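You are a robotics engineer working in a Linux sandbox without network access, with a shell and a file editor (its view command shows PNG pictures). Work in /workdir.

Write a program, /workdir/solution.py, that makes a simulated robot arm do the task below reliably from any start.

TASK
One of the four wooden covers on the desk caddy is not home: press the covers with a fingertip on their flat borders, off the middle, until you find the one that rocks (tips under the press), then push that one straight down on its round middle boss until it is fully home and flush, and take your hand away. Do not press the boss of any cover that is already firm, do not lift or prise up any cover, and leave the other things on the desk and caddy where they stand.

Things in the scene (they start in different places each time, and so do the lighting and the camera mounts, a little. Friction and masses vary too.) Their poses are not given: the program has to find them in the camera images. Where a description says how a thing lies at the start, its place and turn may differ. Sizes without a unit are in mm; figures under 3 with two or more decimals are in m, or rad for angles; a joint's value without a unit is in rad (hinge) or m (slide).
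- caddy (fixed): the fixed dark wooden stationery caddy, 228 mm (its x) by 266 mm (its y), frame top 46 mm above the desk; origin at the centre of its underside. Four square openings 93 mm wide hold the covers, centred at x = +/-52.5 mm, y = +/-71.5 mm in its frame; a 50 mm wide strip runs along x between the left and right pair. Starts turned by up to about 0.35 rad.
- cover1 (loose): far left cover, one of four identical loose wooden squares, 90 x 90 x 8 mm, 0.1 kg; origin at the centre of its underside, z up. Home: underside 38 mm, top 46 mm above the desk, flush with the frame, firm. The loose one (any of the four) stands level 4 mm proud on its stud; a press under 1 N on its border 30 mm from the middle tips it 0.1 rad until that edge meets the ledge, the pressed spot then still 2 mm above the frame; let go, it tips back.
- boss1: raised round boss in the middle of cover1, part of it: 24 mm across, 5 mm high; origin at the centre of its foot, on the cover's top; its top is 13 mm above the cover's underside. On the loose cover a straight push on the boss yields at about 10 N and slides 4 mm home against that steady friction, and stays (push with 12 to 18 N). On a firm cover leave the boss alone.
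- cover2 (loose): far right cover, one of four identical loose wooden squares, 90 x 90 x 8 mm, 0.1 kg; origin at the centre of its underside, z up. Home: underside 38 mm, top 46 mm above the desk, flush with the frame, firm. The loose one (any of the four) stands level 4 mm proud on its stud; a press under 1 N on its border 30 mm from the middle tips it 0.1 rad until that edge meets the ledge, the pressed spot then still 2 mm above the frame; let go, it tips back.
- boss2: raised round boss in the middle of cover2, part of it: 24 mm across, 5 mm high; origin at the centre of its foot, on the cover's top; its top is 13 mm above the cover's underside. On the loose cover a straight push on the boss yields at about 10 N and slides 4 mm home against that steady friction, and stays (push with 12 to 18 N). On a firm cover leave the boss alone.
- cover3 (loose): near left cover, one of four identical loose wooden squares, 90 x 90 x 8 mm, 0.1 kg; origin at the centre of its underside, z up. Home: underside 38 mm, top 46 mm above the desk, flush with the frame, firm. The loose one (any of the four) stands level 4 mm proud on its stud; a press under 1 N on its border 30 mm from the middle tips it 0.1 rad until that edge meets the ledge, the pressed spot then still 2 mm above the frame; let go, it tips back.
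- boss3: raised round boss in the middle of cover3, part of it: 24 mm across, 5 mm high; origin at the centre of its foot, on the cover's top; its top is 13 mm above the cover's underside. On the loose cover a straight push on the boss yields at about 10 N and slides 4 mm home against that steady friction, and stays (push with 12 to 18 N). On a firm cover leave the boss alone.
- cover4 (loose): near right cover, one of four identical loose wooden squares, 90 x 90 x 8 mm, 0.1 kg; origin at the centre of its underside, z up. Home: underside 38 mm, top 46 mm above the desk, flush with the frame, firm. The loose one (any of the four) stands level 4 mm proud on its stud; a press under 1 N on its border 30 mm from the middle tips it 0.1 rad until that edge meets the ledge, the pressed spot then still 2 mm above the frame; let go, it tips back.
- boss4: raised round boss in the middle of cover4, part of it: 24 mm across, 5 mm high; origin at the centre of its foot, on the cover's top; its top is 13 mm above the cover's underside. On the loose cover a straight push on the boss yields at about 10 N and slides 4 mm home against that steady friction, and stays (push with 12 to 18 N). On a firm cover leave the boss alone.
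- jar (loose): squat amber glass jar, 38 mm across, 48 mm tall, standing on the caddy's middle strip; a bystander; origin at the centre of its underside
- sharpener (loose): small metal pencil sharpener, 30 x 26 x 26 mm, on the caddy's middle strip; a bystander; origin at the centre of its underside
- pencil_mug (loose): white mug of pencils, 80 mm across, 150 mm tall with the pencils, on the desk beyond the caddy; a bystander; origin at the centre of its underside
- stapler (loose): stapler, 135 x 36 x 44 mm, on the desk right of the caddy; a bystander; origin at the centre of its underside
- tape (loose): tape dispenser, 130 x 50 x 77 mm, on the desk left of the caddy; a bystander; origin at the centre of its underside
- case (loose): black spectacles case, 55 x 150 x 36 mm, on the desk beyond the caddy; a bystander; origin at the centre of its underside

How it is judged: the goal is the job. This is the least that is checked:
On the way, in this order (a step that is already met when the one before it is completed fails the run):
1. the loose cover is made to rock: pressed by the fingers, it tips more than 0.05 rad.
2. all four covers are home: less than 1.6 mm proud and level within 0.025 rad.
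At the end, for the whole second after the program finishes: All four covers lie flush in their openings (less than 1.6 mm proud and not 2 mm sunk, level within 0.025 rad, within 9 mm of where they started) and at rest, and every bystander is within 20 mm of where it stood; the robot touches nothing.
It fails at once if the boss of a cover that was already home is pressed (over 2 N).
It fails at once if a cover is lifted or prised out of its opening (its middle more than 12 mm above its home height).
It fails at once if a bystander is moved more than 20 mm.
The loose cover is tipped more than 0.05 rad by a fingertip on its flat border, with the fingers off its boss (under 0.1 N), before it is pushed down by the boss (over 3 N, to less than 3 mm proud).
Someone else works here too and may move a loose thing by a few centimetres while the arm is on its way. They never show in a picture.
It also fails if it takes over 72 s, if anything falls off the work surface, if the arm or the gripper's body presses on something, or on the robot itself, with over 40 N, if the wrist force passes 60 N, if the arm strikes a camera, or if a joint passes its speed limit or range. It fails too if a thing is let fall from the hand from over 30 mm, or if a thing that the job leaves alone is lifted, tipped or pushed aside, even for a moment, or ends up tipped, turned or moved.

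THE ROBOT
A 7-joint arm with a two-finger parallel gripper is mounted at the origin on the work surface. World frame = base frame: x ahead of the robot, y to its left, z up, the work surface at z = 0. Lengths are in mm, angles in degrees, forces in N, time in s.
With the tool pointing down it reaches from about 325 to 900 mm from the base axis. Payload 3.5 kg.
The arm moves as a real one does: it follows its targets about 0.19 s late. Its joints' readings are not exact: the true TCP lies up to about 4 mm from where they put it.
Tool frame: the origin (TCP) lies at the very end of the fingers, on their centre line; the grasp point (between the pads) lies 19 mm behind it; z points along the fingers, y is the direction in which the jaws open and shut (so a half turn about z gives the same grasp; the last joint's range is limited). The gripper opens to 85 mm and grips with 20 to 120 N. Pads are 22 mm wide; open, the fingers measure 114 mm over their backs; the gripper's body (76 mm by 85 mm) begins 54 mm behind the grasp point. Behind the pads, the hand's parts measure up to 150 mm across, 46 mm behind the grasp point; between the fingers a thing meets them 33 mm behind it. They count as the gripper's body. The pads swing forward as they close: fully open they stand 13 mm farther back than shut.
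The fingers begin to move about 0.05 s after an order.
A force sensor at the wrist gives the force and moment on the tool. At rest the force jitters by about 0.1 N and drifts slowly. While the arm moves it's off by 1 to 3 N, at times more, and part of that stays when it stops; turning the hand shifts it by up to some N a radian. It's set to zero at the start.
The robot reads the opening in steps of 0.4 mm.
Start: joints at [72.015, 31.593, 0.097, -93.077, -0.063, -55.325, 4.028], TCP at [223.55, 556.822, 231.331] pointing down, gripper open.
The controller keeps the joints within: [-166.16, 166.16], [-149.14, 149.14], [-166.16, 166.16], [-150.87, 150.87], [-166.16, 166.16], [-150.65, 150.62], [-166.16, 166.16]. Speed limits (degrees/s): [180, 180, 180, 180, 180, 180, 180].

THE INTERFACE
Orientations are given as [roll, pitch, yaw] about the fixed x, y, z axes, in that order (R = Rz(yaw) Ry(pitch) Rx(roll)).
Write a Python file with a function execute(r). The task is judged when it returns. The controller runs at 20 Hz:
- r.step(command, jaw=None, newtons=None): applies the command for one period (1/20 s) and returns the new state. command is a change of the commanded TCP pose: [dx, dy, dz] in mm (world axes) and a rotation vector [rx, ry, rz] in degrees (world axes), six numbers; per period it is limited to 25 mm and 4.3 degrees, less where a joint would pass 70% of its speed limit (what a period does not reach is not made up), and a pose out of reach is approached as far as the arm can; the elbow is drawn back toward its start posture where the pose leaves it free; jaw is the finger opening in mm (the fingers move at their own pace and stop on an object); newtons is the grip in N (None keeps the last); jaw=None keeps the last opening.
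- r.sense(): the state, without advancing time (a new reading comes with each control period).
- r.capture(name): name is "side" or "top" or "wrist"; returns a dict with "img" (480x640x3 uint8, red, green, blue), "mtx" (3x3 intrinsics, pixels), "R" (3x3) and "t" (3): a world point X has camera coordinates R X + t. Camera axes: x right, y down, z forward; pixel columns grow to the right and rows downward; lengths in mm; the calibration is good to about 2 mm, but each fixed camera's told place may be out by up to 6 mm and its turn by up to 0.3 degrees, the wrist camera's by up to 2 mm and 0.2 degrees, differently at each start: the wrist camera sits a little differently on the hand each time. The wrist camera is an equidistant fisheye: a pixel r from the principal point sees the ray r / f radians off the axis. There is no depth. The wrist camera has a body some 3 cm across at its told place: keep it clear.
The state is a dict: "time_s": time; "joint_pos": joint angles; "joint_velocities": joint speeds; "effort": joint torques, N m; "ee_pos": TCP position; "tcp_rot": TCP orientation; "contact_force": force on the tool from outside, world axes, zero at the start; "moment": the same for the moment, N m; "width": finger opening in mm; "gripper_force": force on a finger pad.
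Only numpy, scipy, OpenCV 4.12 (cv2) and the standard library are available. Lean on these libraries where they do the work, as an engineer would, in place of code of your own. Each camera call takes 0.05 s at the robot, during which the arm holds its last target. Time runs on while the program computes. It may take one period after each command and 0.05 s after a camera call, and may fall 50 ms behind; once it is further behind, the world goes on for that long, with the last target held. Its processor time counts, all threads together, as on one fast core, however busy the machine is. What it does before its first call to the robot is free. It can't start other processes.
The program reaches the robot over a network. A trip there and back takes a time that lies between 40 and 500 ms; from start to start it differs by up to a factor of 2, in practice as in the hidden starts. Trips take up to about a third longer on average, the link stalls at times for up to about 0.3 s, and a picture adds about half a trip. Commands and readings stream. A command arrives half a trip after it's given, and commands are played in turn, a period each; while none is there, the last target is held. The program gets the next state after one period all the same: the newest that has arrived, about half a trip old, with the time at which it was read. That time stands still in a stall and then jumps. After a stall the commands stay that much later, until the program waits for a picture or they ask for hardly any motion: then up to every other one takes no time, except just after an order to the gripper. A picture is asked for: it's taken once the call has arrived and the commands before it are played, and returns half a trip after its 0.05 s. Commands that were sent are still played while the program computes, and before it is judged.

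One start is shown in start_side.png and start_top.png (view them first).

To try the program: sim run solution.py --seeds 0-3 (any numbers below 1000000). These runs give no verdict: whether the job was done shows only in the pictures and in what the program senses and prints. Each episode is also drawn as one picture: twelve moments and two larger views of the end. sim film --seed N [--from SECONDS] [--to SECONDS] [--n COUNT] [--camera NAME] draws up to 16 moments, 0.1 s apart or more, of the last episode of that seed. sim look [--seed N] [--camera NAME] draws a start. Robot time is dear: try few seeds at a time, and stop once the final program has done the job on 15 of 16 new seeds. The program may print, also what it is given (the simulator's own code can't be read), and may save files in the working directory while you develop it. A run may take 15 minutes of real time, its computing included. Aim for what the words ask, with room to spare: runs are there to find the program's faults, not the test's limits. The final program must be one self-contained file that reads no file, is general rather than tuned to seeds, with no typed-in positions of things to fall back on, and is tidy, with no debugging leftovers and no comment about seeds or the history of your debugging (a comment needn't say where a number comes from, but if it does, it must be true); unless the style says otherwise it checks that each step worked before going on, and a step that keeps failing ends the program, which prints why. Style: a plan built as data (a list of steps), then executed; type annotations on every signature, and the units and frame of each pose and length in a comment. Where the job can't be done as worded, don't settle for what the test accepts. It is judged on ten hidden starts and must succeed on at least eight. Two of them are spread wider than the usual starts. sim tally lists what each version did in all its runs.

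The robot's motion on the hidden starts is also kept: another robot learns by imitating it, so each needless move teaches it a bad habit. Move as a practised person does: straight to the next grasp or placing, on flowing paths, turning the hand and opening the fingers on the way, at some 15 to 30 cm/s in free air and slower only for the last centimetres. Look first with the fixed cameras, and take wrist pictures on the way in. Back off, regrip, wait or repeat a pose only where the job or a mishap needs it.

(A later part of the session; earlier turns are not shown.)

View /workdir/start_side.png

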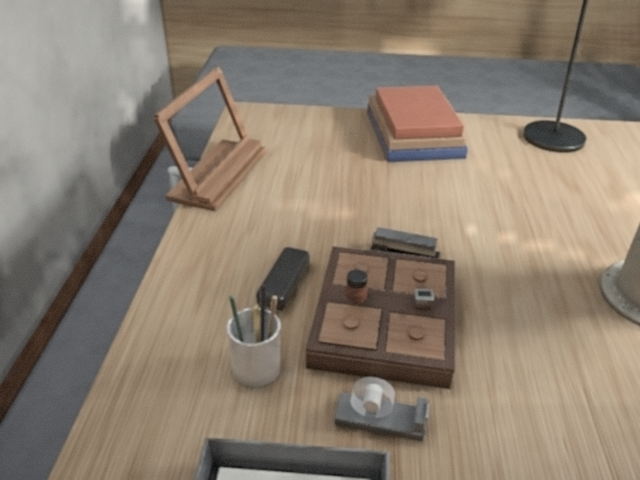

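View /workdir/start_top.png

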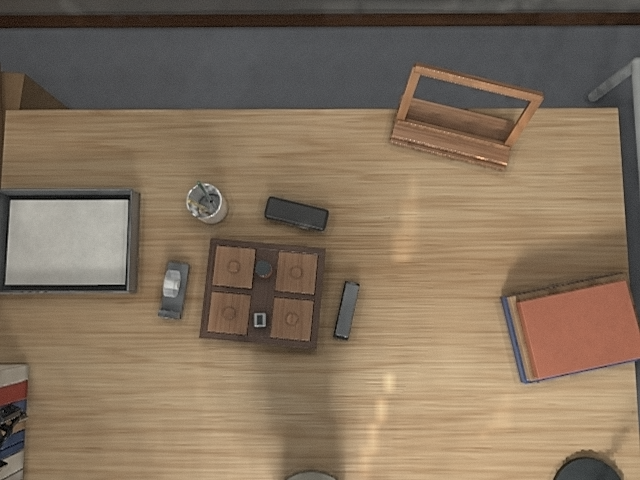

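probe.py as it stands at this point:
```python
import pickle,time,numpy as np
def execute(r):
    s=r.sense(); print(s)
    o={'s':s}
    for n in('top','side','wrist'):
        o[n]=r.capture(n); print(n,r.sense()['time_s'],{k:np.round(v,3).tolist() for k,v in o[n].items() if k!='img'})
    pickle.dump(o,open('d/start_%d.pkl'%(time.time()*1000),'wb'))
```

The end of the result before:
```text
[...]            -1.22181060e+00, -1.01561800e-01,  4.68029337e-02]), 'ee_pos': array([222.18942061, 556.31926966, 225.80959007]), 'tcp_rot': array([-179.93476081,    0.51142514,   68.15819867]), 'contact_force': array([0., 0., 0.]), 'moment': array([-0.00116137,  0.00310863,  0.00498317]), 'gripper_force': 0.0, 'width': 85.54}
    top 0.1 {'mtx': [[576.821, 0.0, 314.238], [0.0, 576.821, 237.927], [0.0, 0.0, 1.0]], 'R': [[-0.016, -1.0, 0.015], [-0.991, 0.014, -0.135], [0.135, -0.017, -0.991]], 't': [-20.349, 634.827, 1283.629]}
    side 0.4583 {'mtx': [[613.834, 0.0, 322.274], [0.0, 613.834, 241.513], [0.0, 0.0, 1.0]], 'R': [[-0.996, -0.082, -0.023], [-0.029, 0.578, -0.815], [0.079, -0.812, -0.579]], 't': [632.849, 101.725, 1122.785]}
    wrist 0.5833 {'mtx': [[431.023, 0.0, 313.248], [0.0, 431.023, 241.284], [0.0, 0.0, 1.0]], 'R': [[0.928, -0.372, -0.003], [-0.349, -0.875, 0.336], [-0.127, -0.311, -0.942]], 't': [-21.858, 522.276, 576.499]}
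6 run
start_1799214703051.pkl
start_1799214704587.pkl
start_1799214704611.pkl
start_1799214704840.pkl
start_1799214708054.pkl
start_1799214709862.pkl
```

```bash
cd /workdir; cat > a.py <<'E'
import pickle,glob,numpy as np,cv2
from scipy.spatial.transform import Rotation as Ro
np.set_printoptions(precision=3,suppress=True)
rows=[]
for f in sorted(glob.glob('d/start*')):
    o=pickle.load(open(f,'rb'))
    w=o['wrist'];s=o['s'];Rt=Ro.from_euler('xyz',s['tcp_rot'],degrees=True).as_matrix()
    C=-w['R'].T@w['t']
    print(Rt.T@(C-s['ee_pos']), Rt.T@w['R'].T)
    ims=[]
    for n in('top','side'):
        c=o[n];xs,ys=np.meshgrid(800-np.arange(480),300-np.arange(480),indexing='ij')
        X=np.stack([xs,ys,0*xs+46],-1)@c['R'].T+c['t'];u=X@c['mtx'].T;u=(u[...,:2]/u[...,2:]).astype('f')
        ims.append(cv2.remap(c['img'],u[...,0],u[...,1],cv2.INTER_CUBIC))
    rows.append(np.hstack(ims))
im=np.vstack([np.hstack(rows[i:i+2]) for i in(0,2,4)])
cv2.imwrite('v.png',im[...,::-1])
E
python3 a.py
```

View /workdir/v.png

```text
[  85.424   23.094 -142.223] [[ 0.    -0.945 -0.328]
 [ 1.     0.001 -0.001]
 [ 0.001 -0.328  0.945]]
[  85.423   23.025 -142.192] [[ 0.001 -0.945 -0.328]
 [ 1.     0.001 -0.001]
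 [ 0.001 -0.328  0.945]]
[  85.423   23.02  -142.201] [[ 0.001 -0.945 -0.328]
 [ 1.     0.001 -0.001]
 [ 0.001 -0.328  0.945]]
[  85.425   23.022 -142.194] [[ 0.001 -0.945 -0.328]
 [ 1.     0.001 -0.001]
 [ 0.001 -0.328  0.945]]
[  85.42    23.022 -142.2  ] [[ 0.001 -0.945 -0.328]
 [ 1.     0.001 -0.001]
 [ 0.001 -0.328  0.945]]
[  85.426   23.068 -142.212] [[ 0.    -0.945 -0.328]
 [ 1.     0.001 -0.001]
 [ 0.001 -0.328  0.945]]
```

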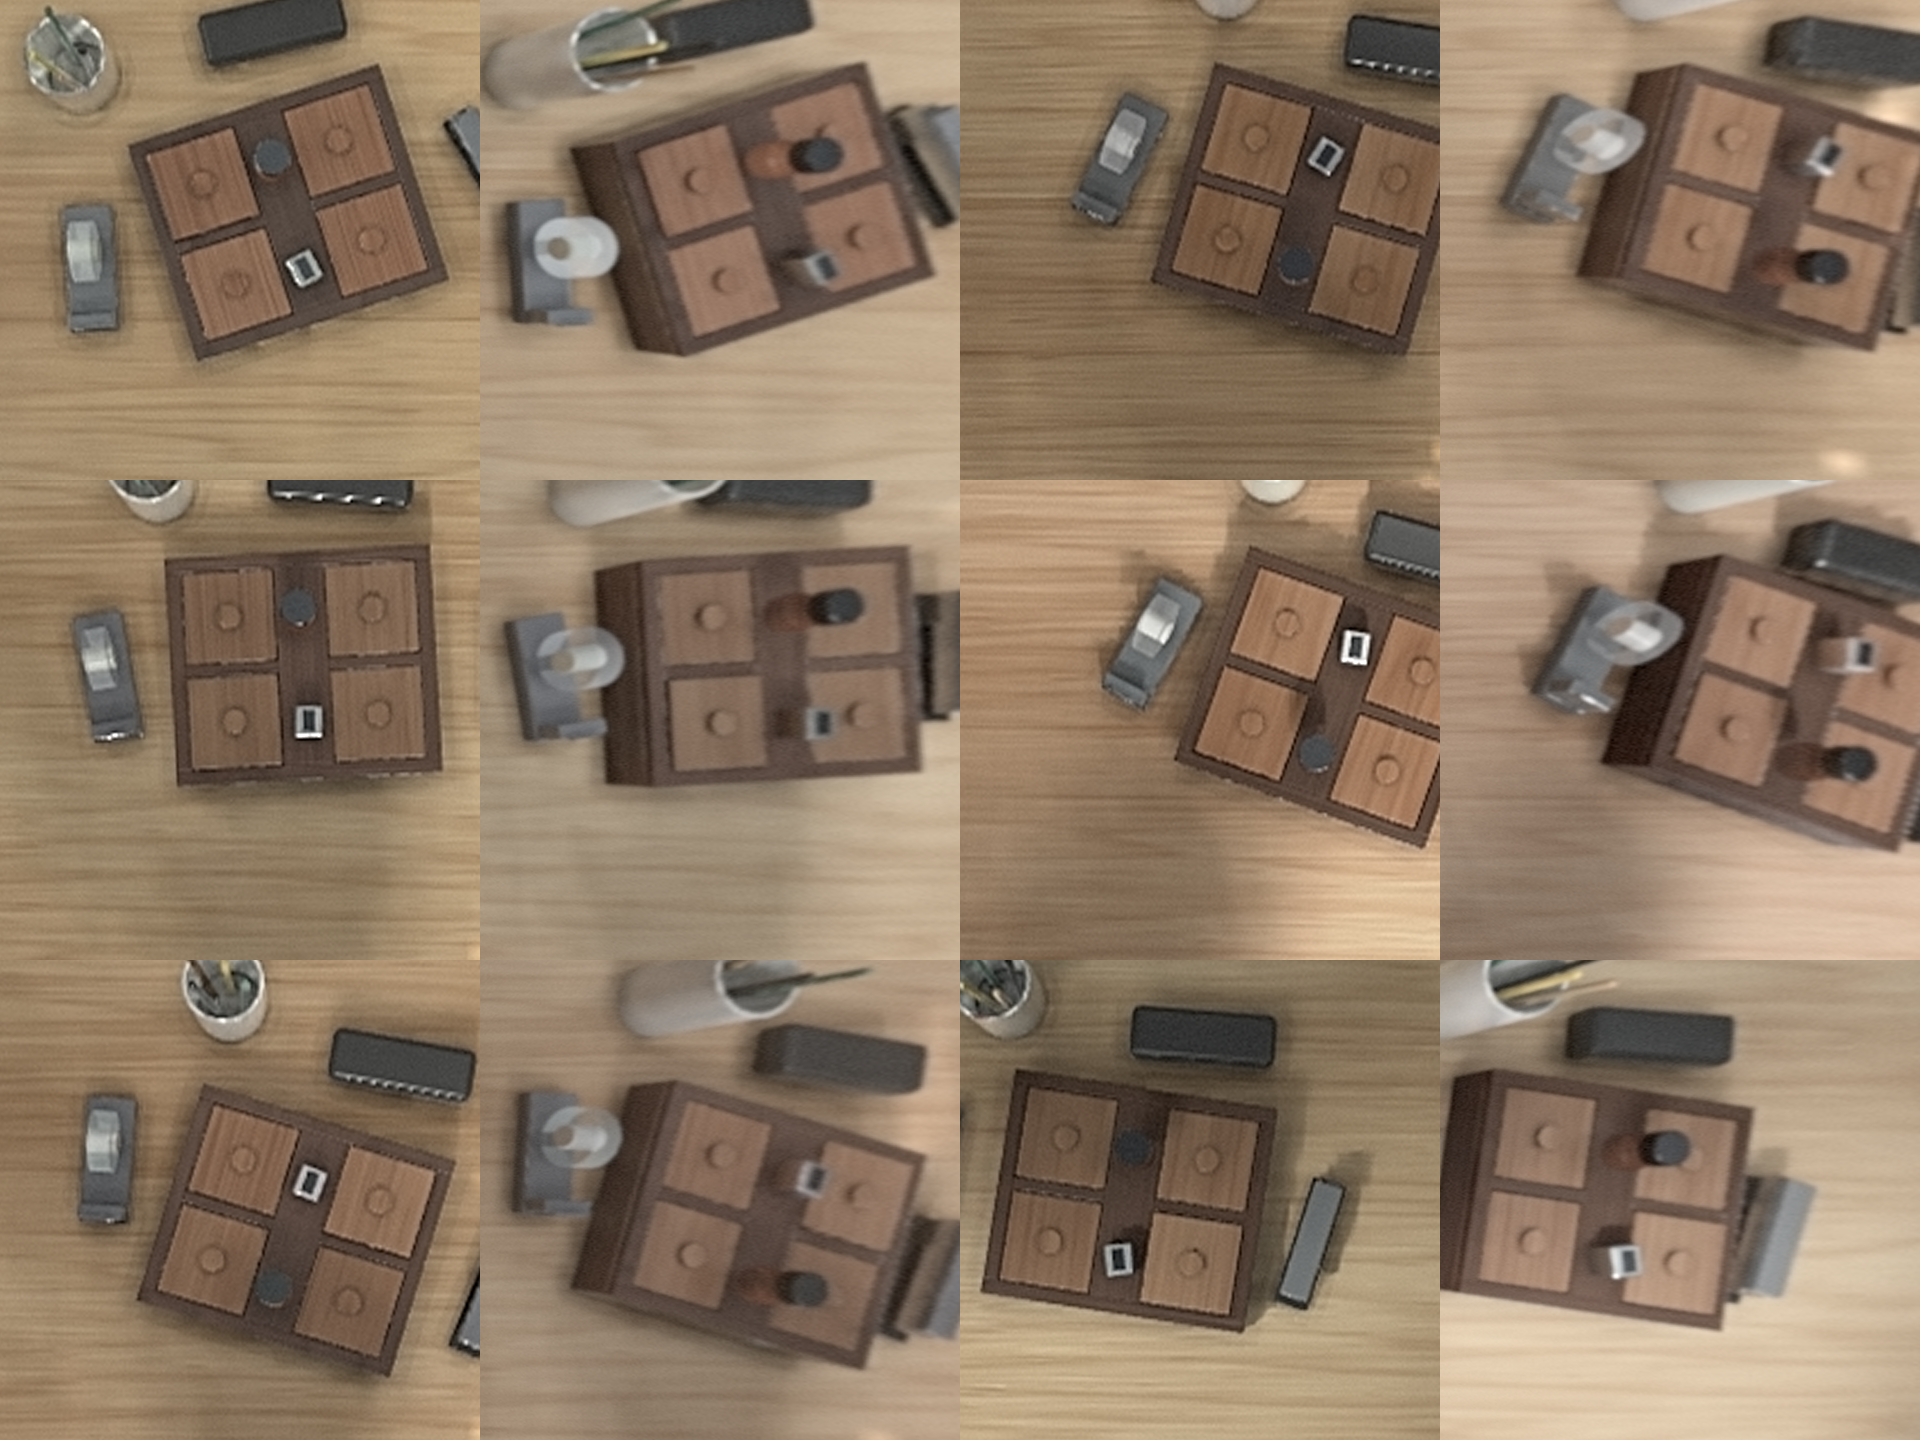

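```bash
cd /workdir; cat > vis.py <<'E'
import numpy as np, cv2
from scipy.optimize import least_squares
from scipy.spatial.transform import Rotation
TOP=46.; HALF=np.array([114.,133.]); CEN=np.array([[52.5,71.5],[52.5,-71.5],[-52.5,71.5],[-52.5,-71.5]])
def project(c,X,fish=False):
    P=X@c['R'].T+c['t']; K=c['mtx']
    if fish:
        rho=np.maximum(np.hypot(P[...,0],P[...,1]),1e-9); s=np.arctan2(rho,P[...,2])/rho
    else: s=1/P[...,2]
    return P[...,:2]*s[...,None]*[K[0,0],K[1,1]]+K[:2,2]
def rz(a): return np.array([[np.cos(a),-np.sin(a),0],[np.sin(a),np.cos(a),0],[0,0,1]])
def coarse(c):
    st=4.
    g=np.log(c['img'][...,0].astype('f')+10); g=cv2.GaussianBlur(g,(0,0),.8)
    a=np.arange(-32,33)*st; b=np.arange(-37,38)*st
    x,y=np.meshgrid(a,b,indexing='ij')
    T=((abs(x)>114)|(abs(y)>133)).astype('f')+.7*((abs(abs(x)-52.5)<45)&(abs(abs(y)-71.5)<45)).astype('f')
    u=np.arange(-125,126)*st; x,y=np.meshgrid(u,u,indexing='ij'); G=np.stack([x,y,0*x],-1)
    px=project(c,G+[600,0,TOP]).astype('f'); plan=cv2.remap(g,px[...,0],px[...,1],cv2.INTER_LINEAR,borderMode=cv2.BORDER_REPLICATE)
    best=(-1,)
    for d in np.arange(-42,43,3.):
        M=cv2.getRotationMatrix2D((125,125),d,1)
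        im=cv2.warpAffine(plan,M,plan.shape,flags=cv2.INTER_LINEAR|cv2.WARP_INVERSE_MAP,borderMode=cv2.BORDER_REPLICATE)
        _,v,_,l=cv2.minMaxLoc(cv2.matchTemplate(im,T,cv2.TM_CCOEFF_NORMED))
        if v>best[0]:
            col,row=M@[l[0]+37,l[1]+32,1]
            best=(v,600+(row-125)*st,(col-125)*st,np.radians(d))
    return best
if __name__=='__main__':
    import glob,pickle,time
    for f in sorted(glob.glob('d/start*')):
        o=pickle.load(open(f,'rb'));t=time.process_time();print(coarse(o['top']),time.process_time()-t)
E
python3 vis.py
```

```text
(0.8900710940361023, np.float64(587.4472759596396), np.float64(12.744768305722914), np.float64(0.3141592653589793)) 0.041827862999999965
(0.7430073618888855, np.float64(591.4403891402353), np.float64(-47.39971584228533), np.float64(-0.2617993877991494)) 0.0400339970000001
(0.8037830591201782, np.float64(616.1874163810451), np.float64(-3.157142839131211), np.float64(0.05235987755982989)) 0.0380452819999999
(0.685337483882904, np.float64(583.9670009525236), np.float64(-75.25252780833091), np.float64(-0.3665191429188092)) 0.03844707700000005
(0.7558449506759644, np.float64(530.3838849819305), np.float64(5.796251356773951), np.float64(-0.3141592653589793)) 0.040809622000000045
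(0.7033591866493225, np.float64(560.1365732292803), np.float64(131.85942213621092), np.float64(-0.15707963267948966)) 0.05227099800000001
```

```bash
cd /workdir; (sed '/^if __name__/,$d' vis.py; cat <<'E'
import pickle,time
def execute(r):
    o={'top':r.capture('top'),'side':r.capture('side'),'w':[],'log':[]}
    sc,x,y,yaw=coarse(o['top']); print(sc,x,y,yaw)
    s=r.sense(); cmd=s['ee_pos'].copy(); 
    def step(d,jaw=0):
        s=r.step(d,jaw); cmd[:]+=d[:3]; o['log'].append((cmd.copy(),s)); return s
    def move(p,T,rv=np.zeros(3)):
        n=int(T*20);u=np.linspace(0,1,n+1);u=np.diff(u**3*(10-15*u+6*u*u));d=p-cmd
        for k in u: step(np.r_[d*k,rv*k])
    def wait(n):
        for _ in range(n): step(np.zeros(6))
    def pic():
        c=r.capture('wrist');o['w'].append((c,r.sense()))
    W=lambda p:rz(yaw)@p+[x,y,0]
    rv=(Rotation.from_euler('xyz',[np.pi,0,yaw+np.pi/2])*Rotation.from_euler('xyz',s['tcp_rot'],degrees=True).inv()).as_rotvec(degrees=True)
    move(W([0,71.5,140]),2.8,rv);pic()
    for i in (0,2):
        p=np.array([CEN[i,0]+np.sign(CEN[i,0])*31,CEN[i,1],0])
        move(W(p+[0,0,75]),1.);pic();wait(10)
        s=r.sense();print('err',s['ee_pos']-cmd,s['tcp_rot'],s['contact_force'],s['width'])
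        move(cmd+[0,0,58-s['ee_pos'][2]],.6);wait(12);f0=r.sense()['contact_force'];
        for k in range(100):
            s=step(np.array([0,0,-.2,0,0,0]))
            if s['contact_force'][2]-f0[2]>3:break
        wait(12);pic()
        move(cmd+[0,0,30],.6)
    pickle.dump(o,open('d/ex_%d.pkl'%(x),'wb'))
E
) > probe.py; sim run probe.py --seeds 0-1; ls pics d
```

```text
seed 0: ran (18.78 s)
  peaks (forces smoothed over 0.04 s; joint_speed as a share of its limit): {'wrist_N': 13.26, 'joint_speed': 0.3}
  printed:
    0.685337483882904 583.9670009525236 -75.25252780833091 -0.3665191429188092
    err [1.36146443 0.56970496 5.78322302] [179.92162712  -0.51608397  68.98440274] [-0.7099843   0.0775177  -0.31819634] 0.0
    err [1.65027099 0.23938161 5.41173326] [179.92992351  -0.51737743  68.9345922 ] [-0.21036935  0.4260501  -0.18415441] 0.0
seed 1: ran (18.55 s)
  peaks (forces smoothed over 0.04 s; joint_speed as a share of its limit): {'wrist_N': 18.29, 'joint_speed': 0.38}
  printed:
    0.8900710940361023 587.4472759596396 12.744768305722914 0.3141592653589793
    err [1.53291067 0.65054245 5.83924264] [179.90858847  -0.50800596 108.0082335 ] [0.31926517 0.84827654 0.08955845] 0.0
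    err [1.91325234 0.5268532  5.74920143] [179.88709313  -0.51264552 107.96461587] [ 0.86054756  0.75080679 -0.14421544] 0.0
seed 0 drawn, picture: /workdir/pics/film_8_0.png
seed 1 drawn, picture: /workdir/pics/film_8_1.png
2 run
d:
ex_583.pkl
ex_587.pkl
start_1799214703051.pkl
start_1799214704587.pkl
start_1799214704611.pkl
start_1799214704840.pkl
start_1799214708054.pkl
start_1799214709862.pkl

pics:
film_8_0.png
film_8_1.png
look_1.png
look_2.png
```

```bash
cd /workdir; cat > a.py <<'E'
import pickle,glob,numpy as np,cv2
import matplotlib; 
E
python3 a.py; cat > a.py <<'E'
import pickle,glob,numpy as np,cv2
np.set_printoptions(precision=2,suppress=True)
for j,f in enumerate(sorted(glob.glob('d/ex*'))):
    o=pickle.load(open(f,'rb'))
    ims=[c['img'] for c,s in o['w']]; ims.append(ims[0]*0)
    cv2.imwrite(f'v{j}.png',np.vstack([np.hstack(ims[:3]),np.hstack(ims[3:])])[...,::-1])
    if j==1:
      for k,(c,s) in enumerate(o['log']):
        if (k%3==0 and k<100) or (s['ee_pos'][2]<54 and k<300): print(k,s['time_s'],c,s['ee_pos'],s['contact_force'],s['moment'][:2],s['width'])
E
python3 a.py
```

View /workdir/v0.png

View /workdir/v1.png

View /workdir/pics/film_8_1.png

```text
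0 0.3333 [222.08 556.4  225.78] [222.12 556.43 225.82] [-0.19  0.14 -0.02] [-0.01 -0.  ] 85.54
3 0.4917 [223.18 554.88 225.51] [222.09 556.42 225.81] [-0.23  0.3  -0.14] [0.01 0.02] 74.256
6 0.6333 [227.57 548.79 224.41] [222.19 556.41 226.43] [-0.37  0.48 -0.71] [0.02 0.03] 54.236
9 0.7833 [236.75 536.08 222.12] [225.06 553.68 228.75] [-0.32  0.77 -0.73] [0.01 0.04] 30.94
12 0.9417 [251.44 515.72 218.44] [232.31 544.5  228.51] [-0.89  1.38 -0.24] [0.03 0.02] 5.824
15 1.0833 [271.74 487.6  213.37] [243.36 530.05 226.4 ] [-1.28  0.92  0.64] [0.02 0.03] 0.0
18 1.2417 [297.17 452.36 207.02] [260.46 506.85 222.44] [-0.56  0.67 -0.45] [0.02 0.03] 0.0
21 1.3833 [326.83 411.26 199.61] [280.4  479.86 217.7 ] [1.16 1.63 0.84] [0.03 0.02] 0.0
24 1.5333 [359.49 366.   191.44] [306.87 444.   211.48] [-0.86  1.7   0.3 ] [0.02 0.03] 0.0
27 1.6833 [393.71 318.59 182.89] [337.43 402.43 204.24] [-0.81  1.05 -0.12] [0.01 0.02] 0.0
30 1.8333 [427.93 271.17 174.34] [370.87 356.39 196.34] [0.4  1.46 2.73] [-0.01  0.01] 0.0
33 1.9833 [460.59 225.91 166.18] [404.68 309.75 188.49] [-0.54  0.72  0.64] [-0.01  0.01] 0.0
36 2.1167 [490.25 184.81 158.77] [434.52 268.14 181.05] [-0.45  1.52 -0.88] [-0.02  0.01] 0.0
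39 2.2917 [515.68 149.58 152.41] [470.46 215.82 171.17] [2.3  1.4  1.03] [-0.02 -0.  ] 0.0
42 2.4333 [535.97 121.46 147.34] [497.07 178.28 164.32] [-0.36 -1.07 -0.22] [-0.03 -0.01] 0.0
45 2.5833 [550.67 101.09 143.67] [521.37 144.47 158.03] [ 1.21  2.   -0.42] [-0.03 -0.  ] 0.0
48 2.7333 [559.84  88.38 141.38] [540.01 117.54 153.03] [0.3  0.01 0.8 ] [-0.04  0.  ] 0.0
51 2.8833 [564.23  82.3  140.28] [553.27  98.37 149.44] [0.05 1.18 0.12] [-0.03  0.  ] 0.0
54 3.0333 [565.33  80.77 140.  ] [561.28  87.11 147.24] [ 1.18  0.5  -0.15] [-0.03 -0.01] 0.0
57 3.3583 [566.03  80.97 139.44] [566.46  82.56 145.74] [-0.14  1.12 -0.27] [-0.    0.02] 0.0
60 3.5167 [573.57  83.42 133.27] [566.94  81.67 145.66] [-0.23  1.42 -0.03] [0.01 0.02] 0.0
63 3.6583 [590.56  88.94 119.37] [570.16  81.61 143.68] [-0.18  0.84 -0.45] [-0.01  0.04] 0.0
66 3.7917 [612.45  96.05 101.45] [578.67  84.91 136.4 ] [0.77 1.21 0.45] [-0.01  0.04] 0.0
69 3.9667 [631.82 102.34  85.6 ] [599.13  90.65 118.85] [-0.52  1.22 -2.4 ] [-0.01  0.02] 0.0
72 4.1083 [642.65 105.86  76.73] [618.23  97.33 102.08] [ 1.13  1.26 -0.42] [-0.01  0.01] 0.0
75 4.2667 [644.77 106.55  75.  ] [634.54 102.86  86.94] [ 1.56  0.8  -0.38] [ 0.   -0.02] 0.0
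78 4.575 [644.77 106.55  75.  ] [645.51 106.77  81.52] [0.89 0.91 0.  ] [-0.  0.] 0.0
81 4.725 [644.77 106.55  75.  ] [646.25 107.41  81.34] [0.4  0.88 0.  ] [-0.01  0.02] 0.0
84 4.8833 [644.77 106.55  75.  ] [646.31 107.3   80.89] [0.46 0.82 0.14] [-0.01  0.01] 0.0
87 5.025 [644.77 106.55  74.19] [646.29 107.05  80.69] [0.38 0.78 0.12] [-0.01  0.  ] 0.0
90 5.175 [644.77 106.55  67.08] [646.26 107.    80.47] [0.39 0.85 0.39] [-0.01 -0.01] 0.0
93 5.3333 [644.77 106.55  56.95] [646.65 107.    77.26] [0.05 0.93 0.36] [-0.01 -0.  ] 0.0
96 5.4833 [644.77 106.55  52.28] [646.7  107.1   68.76] [0.45 1.22 0.05] [-0.01  0.01] 0.0
99 5.625 [644.77 106.55  52.16] [645.84 106.94  61.08] [-0.17  1.29 -0.24] [-0.01  0.01] 0.0
133 7.3333 [644.77 106.55  47.36] [646.25 106.95  53.94] [0.3  0.89 0.17] [-0.01  0.02] 0.0
134 7.3667 [644.77 106.55  47.16] [646.25 106.95  53.81] [0.23 0.78 0.34] [-0.01  0.  ] 0.0
135 7.425 [644.77 106.55  46.96] [646.25 106.95  53.57] [0.24 0.78 0.15] [-0.    0.03] 0.0
136 7.475 [644.77 106.55  46.76] [646.25 106.95  53.37] [0.27 0.9  0.33] [0.   0.01] 0.0
137 7.5167 [644.77 106.55  46.56] [646.26 106.95  53.21] [0.11 0.93 0.31] [-0.01  0.01] 0.0
138 7.575 [644.77 106.55  46.36] [646.26 106.94  52.98] [0.19 0.9  0.19] [-0.02  0.03] 0.0
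139 7.625 [644.77 106.55  46.16] [646.25 106.94  52.78] [ 0.24  1.04 -0.04] [0.01 0.01] 0.0
140 7.6667 [644.77 106.55  45.96] [646.26 106.95  52.61] [0.42 0.59 0.08] [0.01 0.01] 0.0
141 7.7083 [644.77 106.55  45.76] [646.26 106.94  52.45] [0.58 0.98 0.23] [0.01 0.01] 0.0
142 7.775 [644.77 106.55  45.56] [646.25 106.94  52.17] [0.6  0.88 0.46] [0.   0.01] 0.0
143 7.825 [644.77 106.55  45.36] [646.25 106.94  51.98] [0.44 1.23 0.64] [-0.02  0.02] 0.0
144 7.875 [644.77 106.55  45.16] [646.25 106.95  51.77] [0.64 0.99 0.09] [-0.    0.02] 0.0
145 7.925 [644.77 106.55  44.96] [646.25 106.95  51.58] [0.44 0.7  0.29] [-0.01  0.01] 0.0
146 7.9667 [644.77 106.55  44.76] [646.26 106.94  51.41] [0.88 0.8  0.33] [-0.02  0.  ] 0.0
147 8.025 [644.77 106.55  44.56] [646.32 106.96  51.22] [0.65 1.08 0.64] [ 0.02 -0.02] 0.0
148 8.075 [644.77 106.55  44.36] [646.36 106.98  51.05] [0.56 1.08 0.84] [ 0.02 -0.01] 0.0
149 8.125 [644.77 106.55  44.16] [646.4  107.    50.86] [1.05 0.98 0.78] [ 0.03 -0.02] 0.0
150 8.1833 [644.77 106.55  43.96] [646.45 107.03  50.64] [1.12 1.11 0.78] [ 0.03 -0.06] -0.0
151 8.225 [644.77 106.55  43.76] [646.47 107.04  50.48] [0.89 1.21 0.76] [ 0.03 -0.06] -0.0
152 8.275 [644.77 106.55  43.56] [646.45 107.05  50.27] [0.65 1.2  0.76] [ 0.04 -0.06] -0.0
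153 8.325 [644.77 106.55  43.36] [646.42 107.02  50.05] [0.82 1.22 0.78] [ 0.04 -0.06] -0.0
154 8.3667 [644.77 106.55  43.16] [646.39 107.    49.87] [0.68 1.02 1.06] [ 0.05 -0.06] -0.0
155 8.4333 [644.77 106.55  42.96] [646.37 106.99  49.58] [0.91 1.29 0.78] [ 0.05 -0.08] -0.0
156 8.475 [644.77 106.55  42.76] [646.38 106.98  49.43] [0.93 1.22 0.67] [ 0.06 -0.06] -0.0
157 8.525 [644.77 106.55  42.56] [646.38 106.97  49.26] [0.65 1.32 1.86] [ 0.07 -0.06] -0.0
158 8.575 [644.77 106.55  42.36] [646.41 106.97  49.21] [0.38 1.29 2.94] [0.08 0.03] -0.0
159 8.625 [644.77 106.55  42.16] [646.42 106.96  49.15] [0.19 1.44 4.48] [0.09 0.1 ] -0.0
160 8.675 [644.77 106.55  42.16] [646.43 106.96  49.09] [-0.39  1.54  5.84] [0.11 0.18] -0.0
161 8.725 [644.77 106.55  42.16] [646.45 106.95  49.04] [-0.66  1.69  7.53] [0.15 0.25] 0.0
162 8.775 [644.77 106.55  42.16] [646.46 106.95  49.  ] [-1.08  1.8   8.84] [0.15 0.34] 0.0
163 8.825 [644.77 106.55  42.16] [646.48 106.94  48.97] [-1.36  1.77  9.99] [0.16 0.41] 0.0
164 8.875 [644.77 106.55  42.16] [646.48 106.95  48.96] [-1.56  1.86 10.57] [0.17 0.44] 0.0
165 8.925 [644.77 106.55  42.16] [646.5  106.94  48.95] [-1.74  1.88 10.74] [0.17 0.46] 0.0
166 8.975 [644.77 106.55  42.16] [646.5  106.95  48.94] [-1.81  1.97 10.93] [0.18 0.48] 0.0
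167 9.0167 [644.77 106.55  42.16] [646.5  106.94  48.94] [-1.71  1.91 11.  ] [0.19 0.48] 0.0
168 9.075 [644.77 106.55  42.16] [646.5  106.94  48.94] [-1.83  1.86 11.14] [0.17 0.47] 0.0
169 9.1333 [644.77 106.55  42.16] [646.5  106.94  48.94] [-1.81  1.93 11.1 ] [0.17 0.5 ] 0.0
170 9.1833 [644.77 106.55  42.16] [646.5  106.94  48.94] [-1.71  1.86 11.24] [0.19 0.52] 0.0
171 9.225 [644.77 106.55  42.16] [646.5  106.95  48.94] [-1.72  1.94 11.25] [0.19 0.5 ] 0.0
172 9.4417 [644.77 106.55  42.31] [646.5  106.94  48.94] [-1.99  1.91 11.29] [0.17 0.52] 0.0
173 9.4917 [644.77 106.55  43.23] [646.51 106.94  48.94] [-1.92  2.   11.32] [0.16 0.52] 0.0
174 9.5417 [644.77 106.55  45.27] [646.5  106.94  48.94] [-1.83  1.95 11.25] [0.17 0.52] 0.0
175 9.5917 [644.77 106.55  48.46] [646.51 106.94  48.94] [-1.87  1.9  11.24] [0.17 0.53] 0.0
176 9.6417 [644.77 106.55  52.56] [646.51 106.94  48.94] [-1.86  1.79 11.04] [0.16 0.51] 0.0
177 9.6833 [644.77 106.55  57.16] [646.51 106.95  48.96] [-1.63  1.66 10.06] [0.13 0.48] 0.0
178 9.7417 [644.77 106.55  61.76] [646.44 106.96  49.26] [0.92 1.12 2.11] [ 0.02 -0.07] -0.0
179 9.8 [644.77 106.55  65.86] [645.62 106.85  50.51] [0.4  0.57 0.59] [ 0.01 -0.03] -0.0
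180 9.825 [644.77 106.55  69.06] [645.25 106.76  51.71] [ 0.87  0.98 -0.15] [-0.02  0.03] -0.0
262 14.1 [485.94  54.94  47.25] [487.42  55.34  53.86] [0.41 1.31 0.04] [-0.01  0.02] 0.0
263 14.15 [485.94  54.94  47.05] [487.43  55.34  53.67] [0.77 1.15 0.06] [-0.02  0.01] 0.0
264 14.2 [485.94  54.94  46.85] [487.43  55.35  53.46] [0.76 1.22 0.17] [-0.    0.01] 0.0
265 14.2583 [485.94  54.94  46.65] [487.43  55.35  53.23] [0.54 0.95 0.21] [-0. -0.] 0.0
266 14.3 [485.94  54.94  46.45] [487.43  55.34  53.06] [ 0.52  1.14 -0.02] [-0.01  0.01] 0.0
267 14.35 [485.94  54.94  46.25] [487.43  55.34  52.87] [0.44 1.03 0.07] [0.   0.01] 0.0
268 14.4 [485.94  54.94  46.05] [487.43  55.34  52.66] [0.33 1.15 0.1 ] [-0.01  0.02] 0.0
269 14.45 [485.94  54.94  45.85] [487.43  55.34  52.46] [ 0.01  1.3  -0.14] [0.01 0.01] 0.0
270 14.5 [485.94  54.94  45.65] [487.43  55.34  52.26] [ 0.16  1.39 -0.48] [0.01 0.02] 0.0
271 14.5583 [485.94  54.94  45.45] [487.43  55.34  52.03] [ 0.33  1.39 -0.24] [0.01 0.01] 0.0
272 14.6 [485.94  54.94  45.25] [487.42  55.34  51.86] [ 0.58  1.32 -0.25] [-0.01  0.02] 0.0
273 14.65 [485.94  54.94  45.05] [487.43  55.34  51.66] [ 0.46  1.05 -0.03] [-0.    0.01] 0.0
274 14.7 [485.94  54.94  44.85] [487.43  55.34  51.47] [ 0.71  1.21 -0.04] [-0.    0.02] 0.0
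275 14.75 [485.94  54.94  44.65] [487.43  55.34  51.26] [ 0.66  1.03 -0.17] [0.01 0.01] 0.0
276 14.8 [485.94  54.94  44.45] [487.43  55.34  51.06] [ 0.56  1.13 -0.07] [0.01 0.  ] 0.0
277 14.8583 [485.94  54.94  44.25] [487.42  55.34  50.83] [0.56 1.19 0.14] [-0.    0.02] 0.0
278 14.9083 [485.94  54.94  44.05] [487.42  55.34  50.63] [0.38 1.23 0.13] [0.01 0.01] 0.0
279 14.95 [485.94  54.94  43.85] [487.43  55.34  50.46] [ 0.25  1.13 -0.1 ] [-0.02  0.01] 0.0
280 15.0083 [485.94  54.94  43.65] [487.43  55.34  50.23] [0.43 0.81 0.17] [-0.02  0.02] 0.0
281 15.05 [485.94  54.94  43.45] [487.42  55.34  50.06] [ 0.29  1.18 -0.01] [-0.    0.01] 0.0
282 15.1 [485.94  54.94  43.25] [487.42  55.34  49.86] [0.34 0.6  0.19] [-0.01  0.01] 0.0
283 15.15 [485.94  54.94  43.05] [487.43  55.34  49.66] [0.28 0.61 0.  ] [-0.01  0.02] 0.0
284 15.1917 [485.94  54.94  42.85] [487.43  55.34  49.5 ] [ 0.29  0.74 -0.19] [0.02 0.02] 0.0
285 15.2417 [485.94  54.94  42.65] [487.44  55.34  49.3 ] [ 0.51  0.95 -0.23] [-0.    0.01] 0.0
286 15.3083 [485.94  54.94  42.45] [487.43  55.34  49.03] [ 0.34  1.07 -0.31] [0.   0.02] 0.0
287 15.35 [485.94  54.94  42.25] [487.43  55.34  48.87] [0.62 0.82 0.04] [-0.    0.02] 0.0
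288 15.4 [485.94  54.94  42.05] [487.43  55.34  48.66] [0.66 0.93 0.01] [ 0. -0.] 0.0
289 15.45 [485.94  54.94  41.85] [487.43  55.34  48.47] [0.48 0.77 0.08] [-0.01  0.02] 0.0
290 15.5 [485.94  54.94  41.65] [487.43  55.34  48.27] [ 0.68  0.77 -0.12] [-0.    0.02] 0.0
291 15.5333 [485.94  54.94  41.45] [487.42  55.34  48.13] [ 0.47  0.95 -0.13] [-0.01  0.01] 0.0
292 15.5333 [485.94  54.94  41.25] [487.42  55.34  48.13] [ 0.47  0.95 -0.13] [-0.01  0.01] 0.0
293 15.65 [485.94  54.94  41.05] [487.43  55.33  47.66] [ 0.31  0.78 -0.33] [-0.02 -0.  ] 0.0
294 15.7 [485.94  54.94  40.85] [487.43  55.34  47.46] [ 0.28  0.55 -0.42] [-0.01  0.01] 0.0
295 15.75 [485.94  54.94  40.65] [487.43  55.33  47.31] [-0.21  1.44  3.19] [0.06 0.1 ] 0.0
296 15.8083 [485.94  54.94  40.45] [487.44  55.33  47.29] [-0.46  1.56  5.04] [0.08 0.19] 0.0
297 15.85 [485.94  54.94  40.45] [487.44  55.33  47.27] [-1.04  1.86  7.85] [0.15 0.26] 0.0
298 15.9083 [485.94  54.94  40.45] [487.44  55.33  47.24] [-1.66  2.2  10.74] [0.2  0.39] 0.0
299 15.9333 [485.94  54.94  40.45] [487.44  55.33  47.24] [-1.9   2.23 11.9 ] [0.23 0.42] 0.0
Traceback (most recent call last):
  File "/workdir/a.py", line 2, in <module>
    import matplotlib;
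    ^^^^^^^^^^^^^^^^^
ModuleNotFoundError: No module named 'matplotlib'
```

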